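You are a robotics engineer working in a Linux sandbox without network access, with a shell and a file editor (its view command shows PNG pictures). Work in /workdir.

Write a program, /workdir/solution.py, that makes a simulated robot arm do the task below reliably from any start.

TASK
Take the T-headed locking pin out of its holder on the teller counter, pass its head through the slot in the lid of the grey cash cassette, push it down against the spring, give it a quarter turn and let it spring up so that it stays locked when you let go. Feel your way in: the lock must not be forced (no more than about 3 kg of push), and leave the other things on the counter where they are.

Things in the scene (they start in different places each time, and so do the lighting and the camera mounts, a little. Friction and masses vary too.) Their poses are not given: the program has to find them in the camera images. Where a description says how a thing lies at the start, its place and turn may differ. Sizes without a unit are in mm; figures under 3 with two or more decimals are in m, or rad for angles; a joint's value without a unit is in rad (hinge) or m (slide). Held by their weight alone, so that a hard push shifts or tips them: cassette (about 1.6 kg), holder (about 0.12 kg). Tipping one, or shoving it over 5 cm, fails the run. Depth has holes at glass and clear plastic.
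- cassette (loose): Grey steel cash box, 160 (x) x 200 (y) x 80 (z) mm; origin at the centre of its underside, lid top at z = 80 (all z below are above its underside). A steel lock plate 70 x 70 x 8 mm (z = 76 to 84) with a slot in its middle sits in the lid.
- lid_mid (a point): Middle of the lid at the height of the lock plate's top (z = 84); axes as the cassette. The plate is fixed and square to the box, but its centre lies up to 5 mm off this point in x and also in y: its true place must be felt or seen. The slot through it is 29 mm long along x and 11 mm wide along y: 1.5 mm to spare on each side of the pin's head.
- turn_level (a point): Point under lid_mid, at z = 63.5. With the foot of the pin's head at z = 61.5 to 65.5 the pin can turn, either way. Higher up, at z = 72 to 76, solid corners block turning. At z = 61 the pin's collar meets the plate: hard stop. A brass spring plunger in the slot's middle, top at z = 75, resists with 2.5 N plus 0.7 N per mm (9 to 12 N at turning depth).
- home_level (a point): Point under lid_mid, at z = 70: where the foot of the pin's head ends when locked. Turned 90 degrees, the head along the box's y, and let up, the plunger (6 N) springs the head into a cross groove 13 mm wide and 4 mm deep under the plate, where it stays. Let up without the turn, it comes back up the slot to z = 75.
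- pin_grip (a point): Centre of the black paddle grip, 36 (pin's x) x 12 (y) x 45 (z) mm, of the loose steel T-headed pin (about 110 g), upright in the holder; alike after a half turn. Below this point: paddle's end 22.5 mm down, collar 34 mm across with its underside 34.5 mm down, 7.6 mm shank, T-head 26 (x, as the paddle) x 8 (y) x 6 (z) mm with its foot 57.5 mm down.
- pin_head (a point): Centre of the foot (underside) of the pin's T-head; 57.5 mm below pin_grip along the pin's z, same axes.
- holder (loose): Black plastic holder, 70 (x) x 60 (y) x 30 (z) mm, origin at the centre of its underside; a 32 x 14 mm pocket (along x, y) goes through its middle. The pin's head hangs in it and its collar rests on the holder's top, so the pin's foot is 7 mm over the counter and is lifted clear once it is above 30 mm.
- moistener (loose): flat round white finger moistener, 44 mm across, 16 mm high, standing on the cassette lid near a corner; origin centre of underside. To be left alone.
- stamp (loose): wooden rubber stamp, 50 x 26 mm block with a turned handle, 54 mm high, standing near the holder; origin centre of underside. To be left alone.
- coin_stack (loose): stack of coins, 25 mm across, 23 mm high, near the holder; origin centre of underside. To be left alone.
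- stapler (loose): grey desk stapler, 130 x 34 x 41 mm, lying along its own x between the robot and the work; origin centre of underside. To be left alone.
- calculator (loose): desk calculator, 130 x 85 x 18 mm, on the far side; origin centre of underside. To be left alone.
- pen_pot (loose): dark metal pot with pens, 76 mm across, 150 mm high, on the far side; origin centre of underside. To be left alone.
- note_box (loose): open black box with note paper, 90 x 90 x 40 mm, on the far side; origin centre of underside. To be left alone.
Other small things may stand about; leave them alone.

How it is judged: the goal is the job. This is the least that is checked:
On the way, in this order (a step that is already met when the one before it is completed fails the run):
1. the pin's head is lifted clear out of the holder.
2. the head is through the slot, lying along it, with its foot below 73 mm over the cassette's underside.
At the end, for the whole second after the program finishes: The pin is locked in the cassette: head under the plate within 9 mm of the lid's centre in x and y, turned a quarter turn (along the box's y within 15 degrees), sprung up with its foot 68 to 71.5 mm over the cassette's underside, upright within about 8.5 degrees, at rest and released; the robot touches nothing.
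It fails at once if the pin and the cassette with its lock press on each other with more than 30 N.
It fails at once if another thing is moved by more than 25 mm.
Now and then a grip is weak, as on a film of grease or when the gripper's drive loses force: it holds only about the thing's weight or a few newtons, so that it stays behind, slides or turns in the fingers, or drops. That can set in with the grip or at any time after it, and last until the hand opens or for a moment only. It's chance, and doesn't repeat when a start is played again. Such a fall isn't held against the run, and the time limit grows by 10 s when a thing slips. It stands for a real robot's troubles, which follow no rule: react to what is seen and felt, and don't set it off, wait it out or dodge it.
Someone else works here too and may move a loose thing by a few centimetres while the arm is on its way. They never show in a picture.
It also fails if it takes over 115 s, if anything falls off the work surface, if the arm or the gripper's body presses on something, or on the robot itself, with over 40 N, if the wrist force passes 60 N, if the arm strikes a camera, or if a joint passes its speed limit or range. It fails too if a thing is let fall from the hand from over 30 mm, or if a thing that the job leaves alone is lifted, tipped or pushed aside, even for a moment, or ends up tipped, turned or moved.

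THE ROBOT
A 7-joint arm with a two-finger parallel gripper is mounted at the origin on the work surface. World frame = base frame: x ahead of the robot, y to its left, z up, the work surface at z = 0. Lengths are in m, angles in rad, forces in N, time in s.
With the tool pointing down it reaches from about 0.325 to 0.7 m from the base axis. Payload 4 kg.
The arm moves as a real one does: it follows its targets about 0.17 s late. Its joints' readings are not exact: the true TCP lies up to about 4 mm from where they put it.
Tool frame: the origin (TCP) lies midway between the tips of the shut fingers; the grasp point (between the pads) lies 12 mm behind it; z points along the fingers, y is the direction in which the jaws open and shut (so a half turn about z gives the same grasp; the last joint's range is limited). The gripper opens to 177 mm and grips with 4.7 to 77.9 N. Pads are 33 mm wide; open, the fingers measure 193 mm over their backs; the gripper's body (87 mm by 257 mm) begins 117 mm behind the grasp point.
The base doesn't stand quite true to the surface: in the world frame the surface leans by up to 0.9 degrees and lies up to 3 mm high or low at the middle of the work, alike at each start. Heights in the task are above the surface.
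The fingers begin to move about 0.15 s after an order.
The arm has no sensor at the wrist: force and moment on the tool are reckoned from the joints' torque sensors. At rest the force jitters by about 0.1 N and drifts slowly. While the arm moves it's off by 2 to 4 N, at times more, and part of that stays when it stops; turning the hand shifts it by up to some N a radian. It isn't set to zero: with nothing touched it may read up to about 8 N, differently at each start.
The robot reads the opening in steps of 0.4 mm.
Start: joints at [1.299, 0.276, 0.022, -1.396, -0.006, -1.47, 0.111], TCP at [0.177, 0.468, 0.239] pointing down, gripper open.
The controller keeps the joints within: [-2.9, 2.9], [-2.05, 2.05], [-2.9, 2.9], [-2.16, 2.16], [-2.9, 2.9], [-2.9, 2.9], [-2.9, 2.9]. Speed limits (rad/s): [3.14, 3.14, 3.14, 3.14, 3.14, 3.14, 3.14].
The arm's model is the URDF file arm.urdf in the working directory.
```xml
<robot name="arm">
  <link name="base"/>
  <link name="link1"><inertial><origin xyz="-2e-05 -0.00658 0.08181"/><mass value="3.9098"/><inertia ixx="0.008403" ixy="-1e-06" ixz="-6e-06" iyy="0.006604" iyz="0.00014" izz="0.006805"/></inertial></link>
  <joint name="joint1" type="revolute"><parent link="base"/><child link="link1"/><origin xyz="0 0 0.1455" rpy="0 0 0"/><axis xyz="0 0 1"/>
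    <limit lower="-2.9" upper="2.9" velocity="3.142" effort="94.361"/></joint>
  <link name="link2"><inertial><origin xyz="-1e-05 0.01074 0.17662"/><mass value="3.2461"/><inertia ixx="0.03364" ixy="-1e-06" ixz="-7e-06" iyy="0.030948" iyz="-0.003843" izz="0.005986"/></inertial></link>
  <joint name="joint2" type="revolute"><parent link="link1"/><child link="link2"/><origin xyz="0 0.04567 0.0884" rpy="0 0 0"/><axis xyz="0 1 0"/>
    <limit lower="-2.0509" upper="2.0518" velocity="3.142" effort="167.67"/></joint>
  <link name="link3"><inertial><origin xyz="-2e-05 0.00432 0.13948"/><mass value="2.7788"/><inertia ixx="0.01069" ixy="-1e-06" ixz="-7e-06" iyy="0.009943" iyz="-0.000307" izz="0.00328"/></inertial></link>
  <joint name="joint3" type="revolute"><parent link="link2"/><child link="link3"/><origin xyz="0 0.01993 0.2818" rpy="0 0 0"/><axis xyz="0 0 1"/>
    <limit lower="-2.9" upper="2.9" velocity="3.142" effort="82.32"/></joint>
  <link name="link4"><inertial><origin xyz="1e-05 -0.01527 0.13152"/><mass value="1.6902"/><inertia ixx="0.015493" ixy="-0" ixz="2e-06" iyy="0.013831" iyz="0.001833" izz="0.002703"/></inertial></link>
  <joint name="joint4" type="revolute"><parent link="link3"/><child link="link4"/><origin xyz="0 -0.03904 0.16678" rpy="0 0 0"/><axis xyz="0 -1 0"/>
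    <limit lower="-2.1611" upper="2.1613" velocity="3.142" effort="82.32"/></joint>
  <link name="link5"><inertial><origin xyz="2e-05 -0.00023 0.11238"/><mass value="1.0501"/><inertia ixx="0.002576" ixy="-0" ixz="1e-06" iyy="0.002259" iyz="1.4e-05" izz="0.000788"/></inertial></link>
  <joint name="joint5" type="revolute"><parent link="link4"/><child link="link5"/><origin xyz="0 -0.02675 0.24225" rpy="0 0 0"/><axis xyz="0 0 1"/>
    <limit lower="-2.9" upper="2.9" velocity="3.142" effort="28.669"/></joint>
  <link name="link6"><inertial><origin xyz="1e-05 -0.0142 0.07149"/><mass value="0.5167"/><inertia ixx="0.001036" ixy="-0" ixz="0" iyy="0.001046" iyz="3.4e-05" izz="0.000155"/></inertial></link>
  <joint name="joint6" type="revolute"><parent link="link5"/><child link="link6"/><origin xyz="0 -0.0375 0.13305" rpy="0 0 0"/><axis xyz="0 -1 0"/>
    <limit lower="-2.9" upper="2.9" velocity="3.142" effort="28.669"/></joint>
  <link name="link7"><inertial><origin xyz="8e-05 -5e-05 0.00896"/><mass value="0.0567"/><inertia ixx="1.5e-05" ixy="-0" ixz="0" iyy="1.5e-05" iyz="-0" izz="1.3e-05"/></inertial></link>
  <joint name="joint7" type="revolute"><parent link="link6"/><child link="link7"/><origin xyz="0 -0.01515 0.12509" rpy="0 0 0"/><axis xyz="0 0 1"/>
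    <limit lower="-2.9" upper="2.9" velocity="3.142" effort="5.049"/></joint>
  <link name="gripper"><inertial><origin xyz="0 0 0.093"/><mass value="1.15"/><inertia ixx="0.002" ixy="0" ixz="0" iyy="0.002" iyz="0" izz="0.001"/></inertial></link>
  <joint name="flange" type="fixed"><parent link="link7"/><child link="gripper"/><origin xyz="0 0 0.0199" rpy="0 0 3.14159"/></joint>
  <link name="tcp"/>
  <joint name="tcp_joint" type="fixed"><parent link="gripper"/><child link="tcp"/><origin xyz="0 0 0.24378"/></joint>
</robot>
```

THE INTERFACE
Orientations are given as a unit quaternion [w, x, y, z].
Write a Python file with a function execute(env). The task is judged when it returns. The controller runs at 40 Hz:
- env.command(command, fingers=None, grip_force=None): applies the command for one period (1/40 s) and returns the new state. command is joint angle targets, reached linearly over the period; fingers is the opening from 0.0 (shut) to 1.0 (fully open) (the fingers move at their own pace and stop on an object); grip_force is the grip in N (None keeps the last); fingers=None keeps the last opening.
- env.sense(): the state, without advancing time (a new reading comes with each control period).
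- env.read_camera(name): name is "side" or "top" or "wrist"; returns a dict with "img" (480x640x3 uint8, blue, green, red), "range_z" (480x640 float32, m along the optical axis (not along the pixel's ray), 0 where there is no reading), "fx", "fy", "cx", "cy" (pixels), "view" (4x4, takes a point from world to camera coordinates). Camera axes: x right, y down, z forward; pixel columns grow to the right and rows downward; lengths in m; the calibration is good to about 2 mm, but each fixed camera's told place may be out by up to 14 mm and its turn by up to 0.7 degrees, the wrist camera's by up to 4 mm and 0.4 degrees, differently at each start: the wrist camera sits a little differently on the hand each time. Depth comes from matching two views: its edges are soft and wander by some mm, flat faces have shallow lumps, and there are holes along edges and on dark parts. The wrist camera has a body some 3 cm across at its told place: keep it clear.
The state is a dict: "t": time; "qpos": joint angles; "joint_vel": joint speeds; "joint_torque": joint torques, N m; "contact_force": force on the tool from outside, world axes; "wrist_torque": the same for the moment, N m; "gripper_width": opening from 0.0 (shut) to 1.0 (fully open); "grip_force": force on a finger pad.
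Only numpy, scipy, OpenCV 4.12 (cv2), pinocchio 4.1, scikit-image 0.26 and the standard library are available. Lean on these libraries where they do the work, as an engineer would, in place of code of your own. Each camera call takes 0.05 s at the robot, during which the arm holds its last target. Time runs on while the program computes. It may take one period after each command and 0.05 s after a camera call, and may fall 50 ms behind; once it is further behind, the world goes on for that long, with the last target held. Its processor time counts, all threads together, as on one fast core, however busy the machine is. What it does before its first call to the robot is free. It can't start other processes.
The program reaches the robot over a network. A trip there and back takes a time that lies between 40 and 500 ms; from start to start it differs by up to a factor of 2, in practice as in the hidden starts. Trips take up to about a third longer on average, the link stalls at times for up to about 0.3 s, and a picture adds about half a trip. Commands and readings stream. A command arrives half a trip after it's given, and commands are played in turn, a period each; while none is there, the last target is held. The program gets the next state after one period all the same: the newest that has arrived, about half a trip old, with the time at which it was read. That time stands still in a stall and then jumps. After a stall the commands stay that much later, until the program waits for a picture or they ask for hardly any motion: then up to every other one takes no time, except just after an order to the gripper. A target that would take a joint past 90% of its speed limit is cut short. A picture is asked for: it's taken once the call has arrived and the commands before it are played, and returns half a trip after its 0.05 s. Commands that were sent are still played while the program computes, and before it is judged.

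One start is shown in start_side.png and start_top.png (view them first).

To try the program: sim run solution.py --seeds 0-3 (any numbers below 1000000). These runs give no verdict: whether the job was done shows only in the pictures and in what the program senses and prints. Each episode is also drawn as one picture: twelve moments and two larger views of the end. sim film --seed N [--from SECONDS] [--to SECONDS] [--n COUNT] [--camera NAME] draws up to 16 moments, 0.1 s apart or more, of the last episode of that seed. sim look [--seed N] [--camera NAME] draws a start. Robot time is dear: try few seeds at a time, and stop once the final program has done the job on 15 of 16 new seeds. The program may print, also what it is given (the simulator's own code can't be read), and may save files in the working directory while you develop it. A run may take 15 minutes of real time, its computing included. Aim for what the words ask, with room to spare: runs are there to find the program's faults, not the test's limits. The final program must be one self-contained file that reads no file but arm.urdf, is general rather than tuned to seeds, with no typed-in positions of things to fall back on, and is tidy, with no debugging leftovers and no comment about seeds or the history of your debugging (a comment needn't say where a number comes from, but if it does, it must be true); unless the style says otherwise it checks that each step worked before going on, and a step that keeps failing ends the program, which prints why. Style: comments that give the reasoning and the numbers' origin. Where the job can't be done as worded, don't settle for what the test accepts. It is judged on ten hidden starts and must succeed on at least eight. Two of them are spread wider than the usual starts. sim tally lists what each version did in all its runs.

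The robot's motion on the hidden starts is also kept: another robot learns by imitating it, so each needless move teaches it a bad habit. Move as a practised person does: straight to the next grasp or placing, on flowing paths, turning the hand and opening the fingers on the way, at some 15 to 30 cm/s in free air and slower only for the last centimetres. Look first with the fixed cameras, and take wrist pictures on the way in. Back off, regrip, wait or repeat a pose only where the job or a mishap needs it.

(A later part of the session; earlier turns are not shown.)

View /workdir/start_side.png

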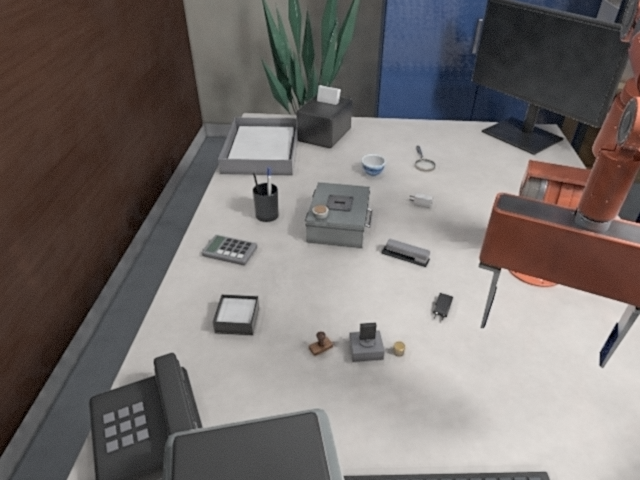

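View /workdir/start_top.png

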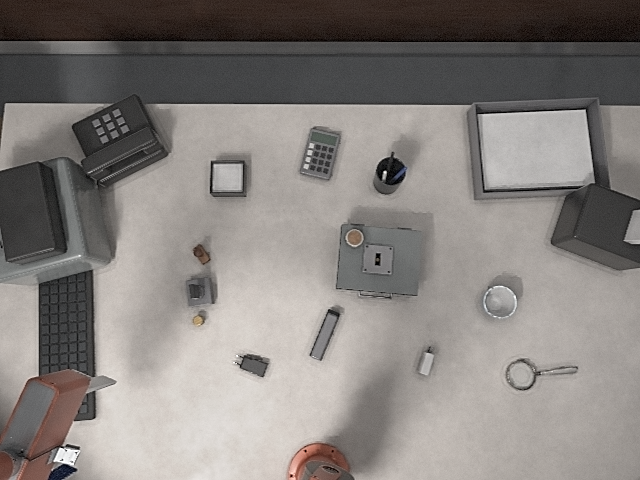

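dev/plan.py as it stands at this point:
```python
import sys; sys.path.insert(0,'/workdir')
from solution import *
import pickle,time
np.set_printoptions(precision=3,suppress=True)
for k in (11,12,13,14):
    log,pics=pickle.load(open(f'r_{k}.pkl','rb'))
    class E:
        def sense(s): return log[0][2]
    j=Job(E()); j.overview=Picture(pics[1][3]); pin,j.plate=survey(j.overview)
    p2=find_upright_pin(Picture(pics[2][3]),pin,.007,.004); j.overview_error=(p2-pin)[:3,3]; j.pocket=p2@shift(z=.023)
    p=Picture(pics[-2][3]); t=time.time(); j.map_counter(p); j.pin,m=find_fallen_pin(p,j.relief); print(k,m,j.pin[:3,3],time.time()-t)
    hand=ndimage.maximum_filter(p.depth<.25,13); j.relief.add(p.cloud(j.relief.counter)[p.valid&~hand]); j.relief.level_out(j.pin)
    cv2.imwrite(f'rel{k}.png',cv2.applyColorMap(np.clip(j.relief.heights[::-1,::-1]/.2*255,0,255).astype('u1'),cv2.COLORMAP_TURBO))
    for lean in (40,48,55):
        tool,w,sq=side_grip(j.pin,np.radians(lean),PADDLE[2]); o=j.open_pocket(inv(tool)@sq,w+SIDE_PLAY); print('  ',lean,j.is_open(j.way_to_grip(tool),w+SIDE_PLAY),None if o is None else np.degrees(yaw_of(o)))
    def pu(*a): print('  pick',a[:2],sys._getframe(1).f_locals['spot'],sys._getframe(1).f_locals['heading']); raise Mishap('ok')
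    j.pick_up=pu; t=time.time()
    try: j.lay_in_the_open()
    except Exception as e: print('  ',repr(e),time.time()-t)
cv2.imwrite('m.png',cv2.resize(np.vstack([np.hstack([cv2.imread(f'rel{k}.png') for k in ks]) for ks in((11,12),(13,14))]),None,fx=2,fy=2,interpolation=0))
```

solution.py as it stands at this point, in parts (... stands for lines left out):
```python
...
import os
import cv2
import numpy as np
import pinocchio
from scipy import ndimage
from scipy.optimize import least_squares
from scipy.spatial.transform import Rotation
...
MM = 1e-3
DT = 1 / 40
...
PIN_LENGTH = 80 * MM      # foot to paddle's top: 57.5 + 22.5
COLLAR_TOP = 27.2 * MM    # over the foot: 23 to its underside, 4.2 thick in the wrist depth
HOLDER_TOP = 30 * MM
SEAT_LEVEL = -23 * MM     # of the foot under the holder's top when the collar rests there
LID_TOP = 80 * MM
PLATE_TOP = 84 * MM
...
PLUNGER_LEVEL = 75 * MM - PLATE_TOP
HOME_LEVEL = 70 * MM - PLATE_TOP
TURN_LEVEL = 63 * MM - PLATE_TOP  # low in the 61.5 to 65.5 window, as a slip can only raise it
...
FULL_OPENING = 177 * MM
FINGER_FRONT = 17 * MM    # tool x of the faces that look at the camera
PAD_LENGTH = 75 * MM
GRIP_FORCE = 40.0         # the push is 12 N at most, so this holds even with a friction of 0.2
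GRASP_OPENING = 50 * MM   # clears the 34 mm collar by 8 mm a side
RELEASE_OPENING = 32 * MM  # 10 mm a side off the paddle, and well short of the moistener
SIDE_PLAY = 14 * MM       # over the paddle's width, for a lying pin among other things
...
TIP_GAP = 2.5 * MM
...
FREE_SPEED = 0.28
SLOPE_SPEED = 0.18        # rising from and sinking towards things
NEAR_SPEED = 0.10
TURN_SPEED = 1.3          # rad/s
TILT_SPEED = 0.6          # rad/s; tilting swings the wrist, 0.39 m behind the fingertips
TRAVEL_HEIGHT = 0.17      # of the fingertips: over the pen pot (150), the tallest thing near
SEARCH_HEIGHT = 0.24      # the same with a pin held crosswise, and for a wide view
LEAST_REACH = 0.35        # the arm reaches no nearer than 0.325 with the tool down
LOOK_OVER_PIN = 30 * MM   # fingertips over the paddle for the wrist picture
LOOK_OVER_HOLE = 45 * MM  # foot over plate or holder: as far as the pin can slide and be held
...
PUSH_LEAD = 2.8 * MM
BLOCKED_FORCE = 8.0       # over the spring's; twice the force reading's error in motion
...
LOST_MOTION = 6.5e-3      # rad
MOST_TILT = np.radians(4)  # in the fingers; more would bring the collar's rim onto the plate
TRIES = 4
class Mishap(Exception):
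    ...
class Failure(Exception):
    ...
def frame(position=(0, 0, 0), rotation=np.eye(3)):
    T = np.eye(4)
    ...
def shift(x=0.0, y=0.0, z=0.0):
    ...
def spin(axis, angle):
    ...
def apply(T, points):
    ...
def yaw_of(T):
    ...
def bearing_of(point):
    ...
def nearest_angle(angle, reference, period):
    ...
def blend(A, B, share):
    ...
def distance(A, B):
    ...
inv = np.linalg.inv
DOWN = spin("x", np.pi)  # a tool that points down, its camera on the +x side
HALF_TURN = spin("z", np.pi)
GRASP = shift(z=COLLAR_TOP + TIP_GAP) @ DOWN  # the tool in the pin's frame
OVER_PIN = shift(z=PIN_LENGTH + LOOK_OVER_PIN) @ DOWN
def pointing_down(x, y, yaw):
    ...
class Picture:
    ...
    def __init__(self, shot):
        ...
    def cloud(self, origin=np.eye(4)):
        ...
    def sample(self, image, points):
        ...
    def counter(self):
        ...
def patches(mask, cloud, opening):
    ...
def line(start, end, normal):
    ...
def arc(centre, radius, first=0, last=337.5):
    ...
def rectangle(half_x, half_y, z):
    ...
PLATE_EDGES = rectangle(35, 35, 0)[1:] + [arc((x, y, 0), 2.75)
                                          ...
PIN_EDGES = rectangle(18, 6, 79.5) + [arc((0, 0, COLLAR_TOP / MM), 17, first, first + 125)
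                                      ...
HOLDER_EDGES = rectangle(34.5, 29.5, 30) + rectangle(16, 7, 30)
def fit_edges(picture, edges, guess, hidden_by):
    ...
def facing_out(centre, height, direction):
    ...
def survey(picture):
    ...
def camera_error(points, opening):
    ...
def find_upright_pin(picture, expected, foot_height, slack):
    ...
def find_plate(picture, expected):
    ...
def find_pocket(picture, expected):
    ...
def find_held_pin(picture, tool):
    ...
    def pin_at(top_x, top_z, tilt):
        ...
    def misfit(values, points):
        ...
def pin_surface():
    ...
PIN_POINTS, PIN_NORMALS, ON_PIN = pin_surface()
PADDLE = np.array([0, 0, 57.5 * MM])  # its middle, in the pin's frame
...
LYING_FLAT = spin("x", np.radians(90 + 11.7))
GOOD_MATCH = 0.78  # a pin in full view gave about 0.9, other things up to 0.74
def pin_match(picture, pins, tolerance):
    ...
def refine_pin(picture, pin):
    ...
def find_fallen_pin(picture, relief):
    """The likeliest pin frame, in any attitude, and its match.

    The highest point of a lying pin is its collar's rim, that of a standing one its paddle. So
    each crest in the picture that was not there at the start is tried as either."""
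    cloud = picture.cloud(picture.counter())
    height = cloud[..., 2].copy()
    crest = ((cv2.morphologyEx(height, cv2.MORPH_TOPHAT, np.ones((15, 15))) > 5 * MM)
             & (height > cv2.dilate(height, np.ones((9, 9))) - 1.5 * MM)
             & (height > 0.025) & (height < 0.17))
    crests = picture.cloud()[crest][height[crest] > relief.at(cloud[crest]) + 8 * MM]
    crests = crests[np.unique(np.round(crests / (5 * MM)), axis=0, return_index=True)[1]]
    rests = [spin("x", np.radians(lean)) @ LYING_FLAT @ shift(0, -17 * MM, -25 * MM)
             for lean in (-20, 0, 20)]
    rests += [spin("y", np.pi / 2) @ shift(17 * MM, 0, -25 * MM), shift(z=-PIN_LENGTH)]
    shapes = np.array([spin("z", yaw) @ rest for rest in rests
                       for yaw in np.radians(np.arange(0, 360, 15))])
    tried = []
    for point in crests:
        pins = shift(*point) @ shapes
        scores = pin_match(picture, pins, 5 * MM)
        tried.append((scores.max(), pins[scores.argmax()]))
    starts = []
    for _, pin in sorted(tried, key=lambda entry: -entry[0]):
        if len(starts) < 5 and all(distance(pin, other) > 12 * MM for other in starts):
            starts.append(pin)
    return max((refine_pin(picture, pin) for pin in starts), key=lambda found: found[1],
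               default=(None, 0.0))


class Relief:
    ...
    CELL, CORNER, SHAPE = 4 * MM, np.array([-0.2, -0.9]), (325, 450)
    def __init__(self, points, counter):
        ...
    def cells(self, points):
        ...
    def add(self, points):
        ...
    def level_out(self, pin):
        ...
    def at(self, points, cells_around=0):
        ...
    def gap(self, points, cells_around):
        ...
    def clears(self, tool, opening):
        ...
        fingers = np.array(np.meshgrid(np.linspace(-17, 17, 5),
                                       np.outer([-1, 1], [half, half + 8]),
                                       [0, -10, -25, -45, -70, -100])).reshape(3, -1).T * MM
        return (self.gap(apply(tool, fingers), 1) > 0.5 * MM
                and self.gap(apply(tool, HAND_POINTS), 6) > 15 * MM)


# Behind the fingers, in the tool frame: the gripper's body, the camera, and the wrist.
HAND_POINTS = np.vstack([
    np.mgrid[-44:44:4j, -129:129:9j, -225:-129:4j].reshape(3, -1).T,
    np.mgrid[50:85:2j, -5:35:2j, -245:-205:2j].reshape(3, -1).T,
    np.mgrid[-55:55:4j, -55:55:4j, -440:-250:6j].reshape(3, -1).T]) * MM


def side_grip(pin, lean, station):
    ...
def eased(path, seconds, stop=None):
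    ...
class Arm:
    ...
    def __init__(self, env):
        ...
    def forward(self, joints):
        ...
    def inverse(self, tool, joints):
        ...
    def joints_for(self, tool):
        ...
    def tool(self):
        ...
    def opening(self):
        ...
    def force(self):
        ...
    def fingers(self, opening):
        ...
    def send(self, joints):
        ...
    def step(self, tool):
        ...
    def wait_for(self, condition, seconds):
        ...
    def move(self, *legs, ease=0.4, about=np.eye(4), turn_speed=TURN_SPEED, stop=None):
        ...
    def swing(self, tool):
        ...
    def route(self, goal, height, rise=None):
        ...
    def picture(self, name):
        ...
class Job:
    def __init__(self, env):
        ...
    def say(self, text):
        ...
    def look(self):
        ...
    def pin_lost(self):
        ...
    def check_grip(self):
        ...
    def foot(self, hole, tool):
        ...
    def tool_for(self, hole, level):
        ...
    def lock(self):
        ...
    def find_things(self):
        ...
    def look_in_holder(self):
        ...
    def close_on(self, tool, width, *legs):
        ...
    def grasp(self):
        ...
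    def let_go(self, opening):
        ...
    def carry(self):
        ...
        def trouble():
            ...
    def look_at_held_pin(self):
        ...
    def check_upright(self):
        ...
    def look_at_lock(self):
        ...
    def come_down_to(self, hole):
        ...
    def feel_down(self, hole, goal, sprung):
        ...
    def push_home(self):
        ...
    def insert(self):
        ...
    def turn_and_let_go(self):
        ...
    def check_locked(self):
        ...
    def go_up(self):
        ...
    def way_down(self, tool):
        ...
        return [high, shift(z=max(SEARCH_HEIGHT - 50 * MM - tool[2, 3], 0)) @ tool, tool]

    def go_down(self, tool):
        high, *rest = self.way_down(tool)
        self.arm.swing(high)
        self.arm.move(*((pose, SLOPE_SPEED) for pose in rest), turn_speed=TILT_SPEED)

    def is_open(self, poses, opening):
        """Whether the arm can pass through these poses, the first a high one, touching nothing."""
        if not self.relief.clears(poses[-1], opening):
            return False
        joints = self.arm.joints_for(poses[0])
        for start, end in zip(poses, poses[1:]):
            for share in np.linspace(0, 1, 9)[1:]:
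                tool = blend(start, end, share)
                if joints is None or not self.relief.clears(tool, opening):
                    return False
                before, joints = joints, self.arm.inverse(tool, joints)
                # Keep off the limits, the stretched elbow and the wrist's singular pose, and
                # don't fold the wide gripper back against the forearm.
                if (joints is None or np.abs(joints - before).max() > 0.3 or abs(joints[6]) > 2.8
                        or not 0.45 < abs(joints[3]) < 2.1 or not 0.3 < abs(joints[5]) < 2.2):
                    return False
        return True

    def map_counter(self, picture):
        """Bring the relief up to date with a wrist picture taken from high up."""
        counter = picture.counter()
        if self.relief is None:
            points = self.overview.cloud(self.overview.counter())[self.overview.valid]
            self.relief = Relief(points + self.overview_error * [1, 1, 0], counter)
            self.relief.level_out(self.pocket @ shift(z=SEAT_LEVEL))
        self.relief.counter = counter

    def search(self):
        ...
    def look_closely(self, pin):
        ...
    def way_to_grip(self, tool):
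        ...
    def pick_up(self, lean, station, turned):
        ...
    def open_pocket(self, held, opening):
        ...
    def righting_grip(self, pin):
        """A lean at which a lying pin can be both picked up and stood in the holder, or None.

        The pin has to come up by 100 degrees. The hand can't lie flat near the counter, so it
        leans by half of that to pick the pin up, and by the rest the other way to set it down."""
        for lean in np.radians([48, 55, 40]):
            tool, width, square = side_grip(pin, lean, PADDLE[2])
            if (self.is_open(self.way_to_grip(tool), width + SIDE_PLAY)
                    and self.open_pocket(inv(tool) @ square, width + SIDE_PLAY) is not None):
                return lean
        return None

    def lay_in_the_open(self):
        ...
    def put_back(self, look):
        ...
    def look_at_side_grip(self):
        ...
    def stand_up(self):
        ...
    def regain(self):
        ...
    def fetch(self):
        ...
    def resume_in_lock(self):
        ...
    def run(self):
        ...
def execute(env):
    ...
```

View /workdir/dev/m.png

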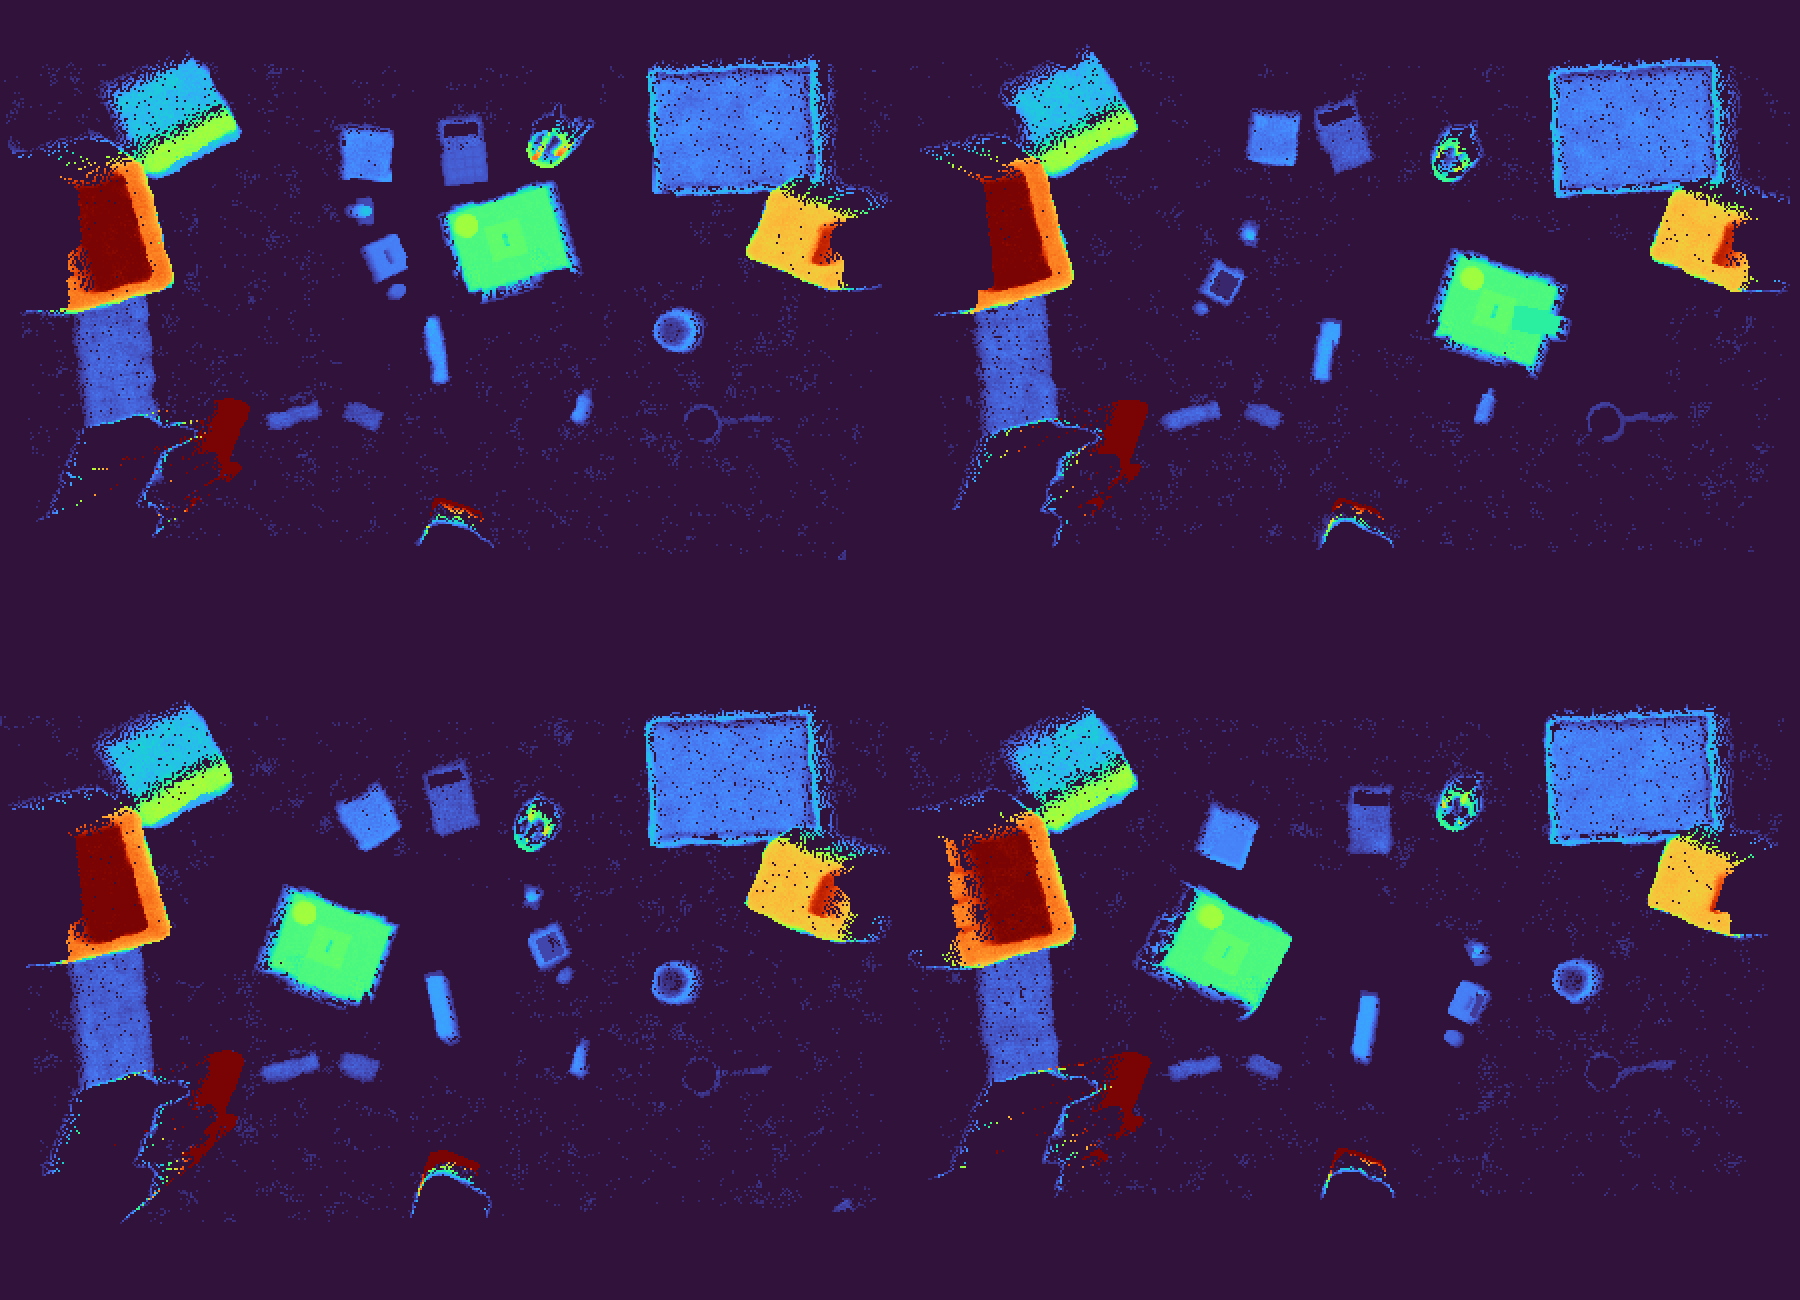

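```bash
cd /workdir; python3 - <<'E'
s=open('solution.py').read()
s=s.replace('''            points = self.overview.cloud(self.overview.counter())[self.overview.valid]
            self.relief = Relief(points + self.overview_error * [1, 1, 0], counter)
            self.relief.level_out(self.pocket @ shift(z=SEAT_LEVEL))
''','''            cloud = cv2.medianBlur(self.overview.cloud(self.overview.counter()), 5)
            self.relief = Relief(cloud.reshape(-1, 3) + self.overview_error * [1, 1, 0], counter)
            self.relief.add(apply(inv(counter) @ self.pocket, HOLDER_POINTS))  # now empty
''')
s=s.replace('''# Behind the fingers, in''','''HOLDER_POINTS = np.mgrid[-34:35:2, -30:31:2, 0:1].reshape(3, -1).T * MM  # of its top
# Behind the fingers, in''')
open('solution.py','w').write(s)
E
cd dev; cat >> plan.py <<'E'
E
python3 - <<'E'
s=open('plan.py').read()
s=s.replace("for k in (11","""def is_open(self, poses, opening):
        def why(t):
            if V: print('      ',t)
            return False
        if not self.relief.clears(poses[-1], opening): return why(('end',self.relief.gap(apply(poses[-1], HAND_POINTS), 6)))
        joints = self.arm.joints_for(poses[0])
        for i,(start, end) in enumerate(zip(poses, poses[1:])):
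            for share in np.linspace(0, 1, 9)[1:]:
                tool = blend(start, end, share)
                if joints is None or not self.relief.clears(tool, opening): return why(('clear',i,share,joints,self.relief.gap(apply(tool, HAND_POINTS), 6)))
                before, joints = joints, self.arm.inverse(tool, joints)
                if (joints is None or np.abs(joints - before).max() > 0.3 or abs(joints[6]) > 2.8
                        or not 0.45 < abs(joints[3]) < 2.1 or not 0.3 < abs(joints[5]) < 2.2): return why(('ik',i,share,before,joints))
        return True
Job.is_open=is_open
for k in (11""",1).replace("    for lean in","    V=1\n    for lean in").replace("    def pu","    V=k==14\n    def pu")
open('plan.py','w').write(s)
E
OMP_NUM_THREADS=1 python3 plan.py | head -90
```

```text
11 0.7276885621776936 [0.561 0.076 0.025] 0.49417734146118164
       ('end', np.float64(-0.01615134007905597))
   40 False 26.53511011316919
       ('end', np.float64(-0.030956394203584675))
   48 False 26.53511011316919
       ('end', np.float64(-0.044315521423113985))
   55 False 26.53511011316919
  pick (0, np.float64(0.046)) [0.42 0.11 0.  ] -1.5707963267948966
   Mishap('ok') 0.029196977615356445
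12 0.934993556351165 [ 0.464 -0.335  0.111] 0.42234301567077637
       ('end', np.float64(-0.06607657929956942))
       ('ik', 0, np.float64(0.75), array([ 0.097,  0.176,  0.026, -1.8  ,  0.826, -0.878,  1.721]), array([-0.017,  0.205,  0.026, -1.896,  1.102, -0.895,  1.389]))
       ('end', np.float64(0.13329145749337165))
   40 False None
       ('end', np.float64(-0.005475453192186314))
       ('end', np.float64(0.1303569628647571))
   48 False 152.7003738588933
       ('ik', 0, np.float64(0.625), array([ 0.649,  0.951,  0.026, -0.467, -0.243, -2.146, -0.518]), None)
       ('end', np.float64(0.10409845732364875))
   55 False 152.7003738588933
  pick (0, np.float64(0.037)) [ 0.45 -0.1   0.  ] 1.5707963267948966
   Mishap('ok') 0.14959335327148438
13 0.8986912717605414 [0.645 0.135 0.019] 0.42023301124572754
       ('ik', 0, np.float64(0.875), array([ 0.175,  0.161,  0.026, -2.08 , -0.991, -0.972, -1.187]), None)
       ('ik', 0, np.float64(0.75), array([-0.544,  0.934,  0.026, -0.534,  0.424, -2.196,  0.775]), array([-0.573,  1.077,  0.026, -0.34 ,  0.547, -2.35 ,  0.851]))
       ('end', np.float64(-0.01916402578971435))
   40 False None
       ('ik', 0, np.float64(1.0), array([ 0.183,  0.17 ,  0.026, -2.097, -1.012, -0.968, -1.151]), None)
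       ('ik', 0, np.float64(0.75), array([-0.523,  0.855,  0.026, -0.644,  0.357, -2.096,  0.747]), array([-0.551,  0.969,  0.026, -0.497,  0.443, -2.222,  0.781]))
       ('end', np.float64(-0.0345276030983412))
   48 False None
       ('ik', 0, np.float64(1.0), array([ 0.13 ,  0.156,  0.026, -2.016, -0.849, -0.957, -1.347]), array([ 0.182,  0.176,  0.026, -2.101, -1.009, -0.959, -1.147]))
       ('ik', 0, np.float64(0.875), array([-0.53 ,  0.883,  0.026, -0.619,  0.37 , -2.114,  0.747]), array([-0.554,  0.984,  0.026, -0.49 ,  0.445, -2.223,  0.778]))
       ('end', np.float64(-0.04901218595333044))
   55 False None
   Failure('there is no room to stand the pin up') 6.896223545074463
14 0.8762287992921326 [0.391 0.083 0.022] 0.44809412956237793
   40 True -24.2448237583999
       ('clear', 1, np.float64(1.0), array([-0.547,  0.577,  0.026, -1.763,  0.68 , -1.384, -2.469]), np.float64(0.09686108829051132))
   48 False -24.2448237583999
       ('end', np.float64(0.05014473859671861))
   55 False -24.2448237583999
       ('end', np.float64(-0.2312171399681088))
       ('end', np.float64(-0.29343327901718286))
       ('end', np.float64(-0.15674946393670913))
  pick (0, np.float64(0.055)) [0.39 0.08 0.  ] -1.5707963267948966
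   Mishap('ok') 0.022344350814819336
```

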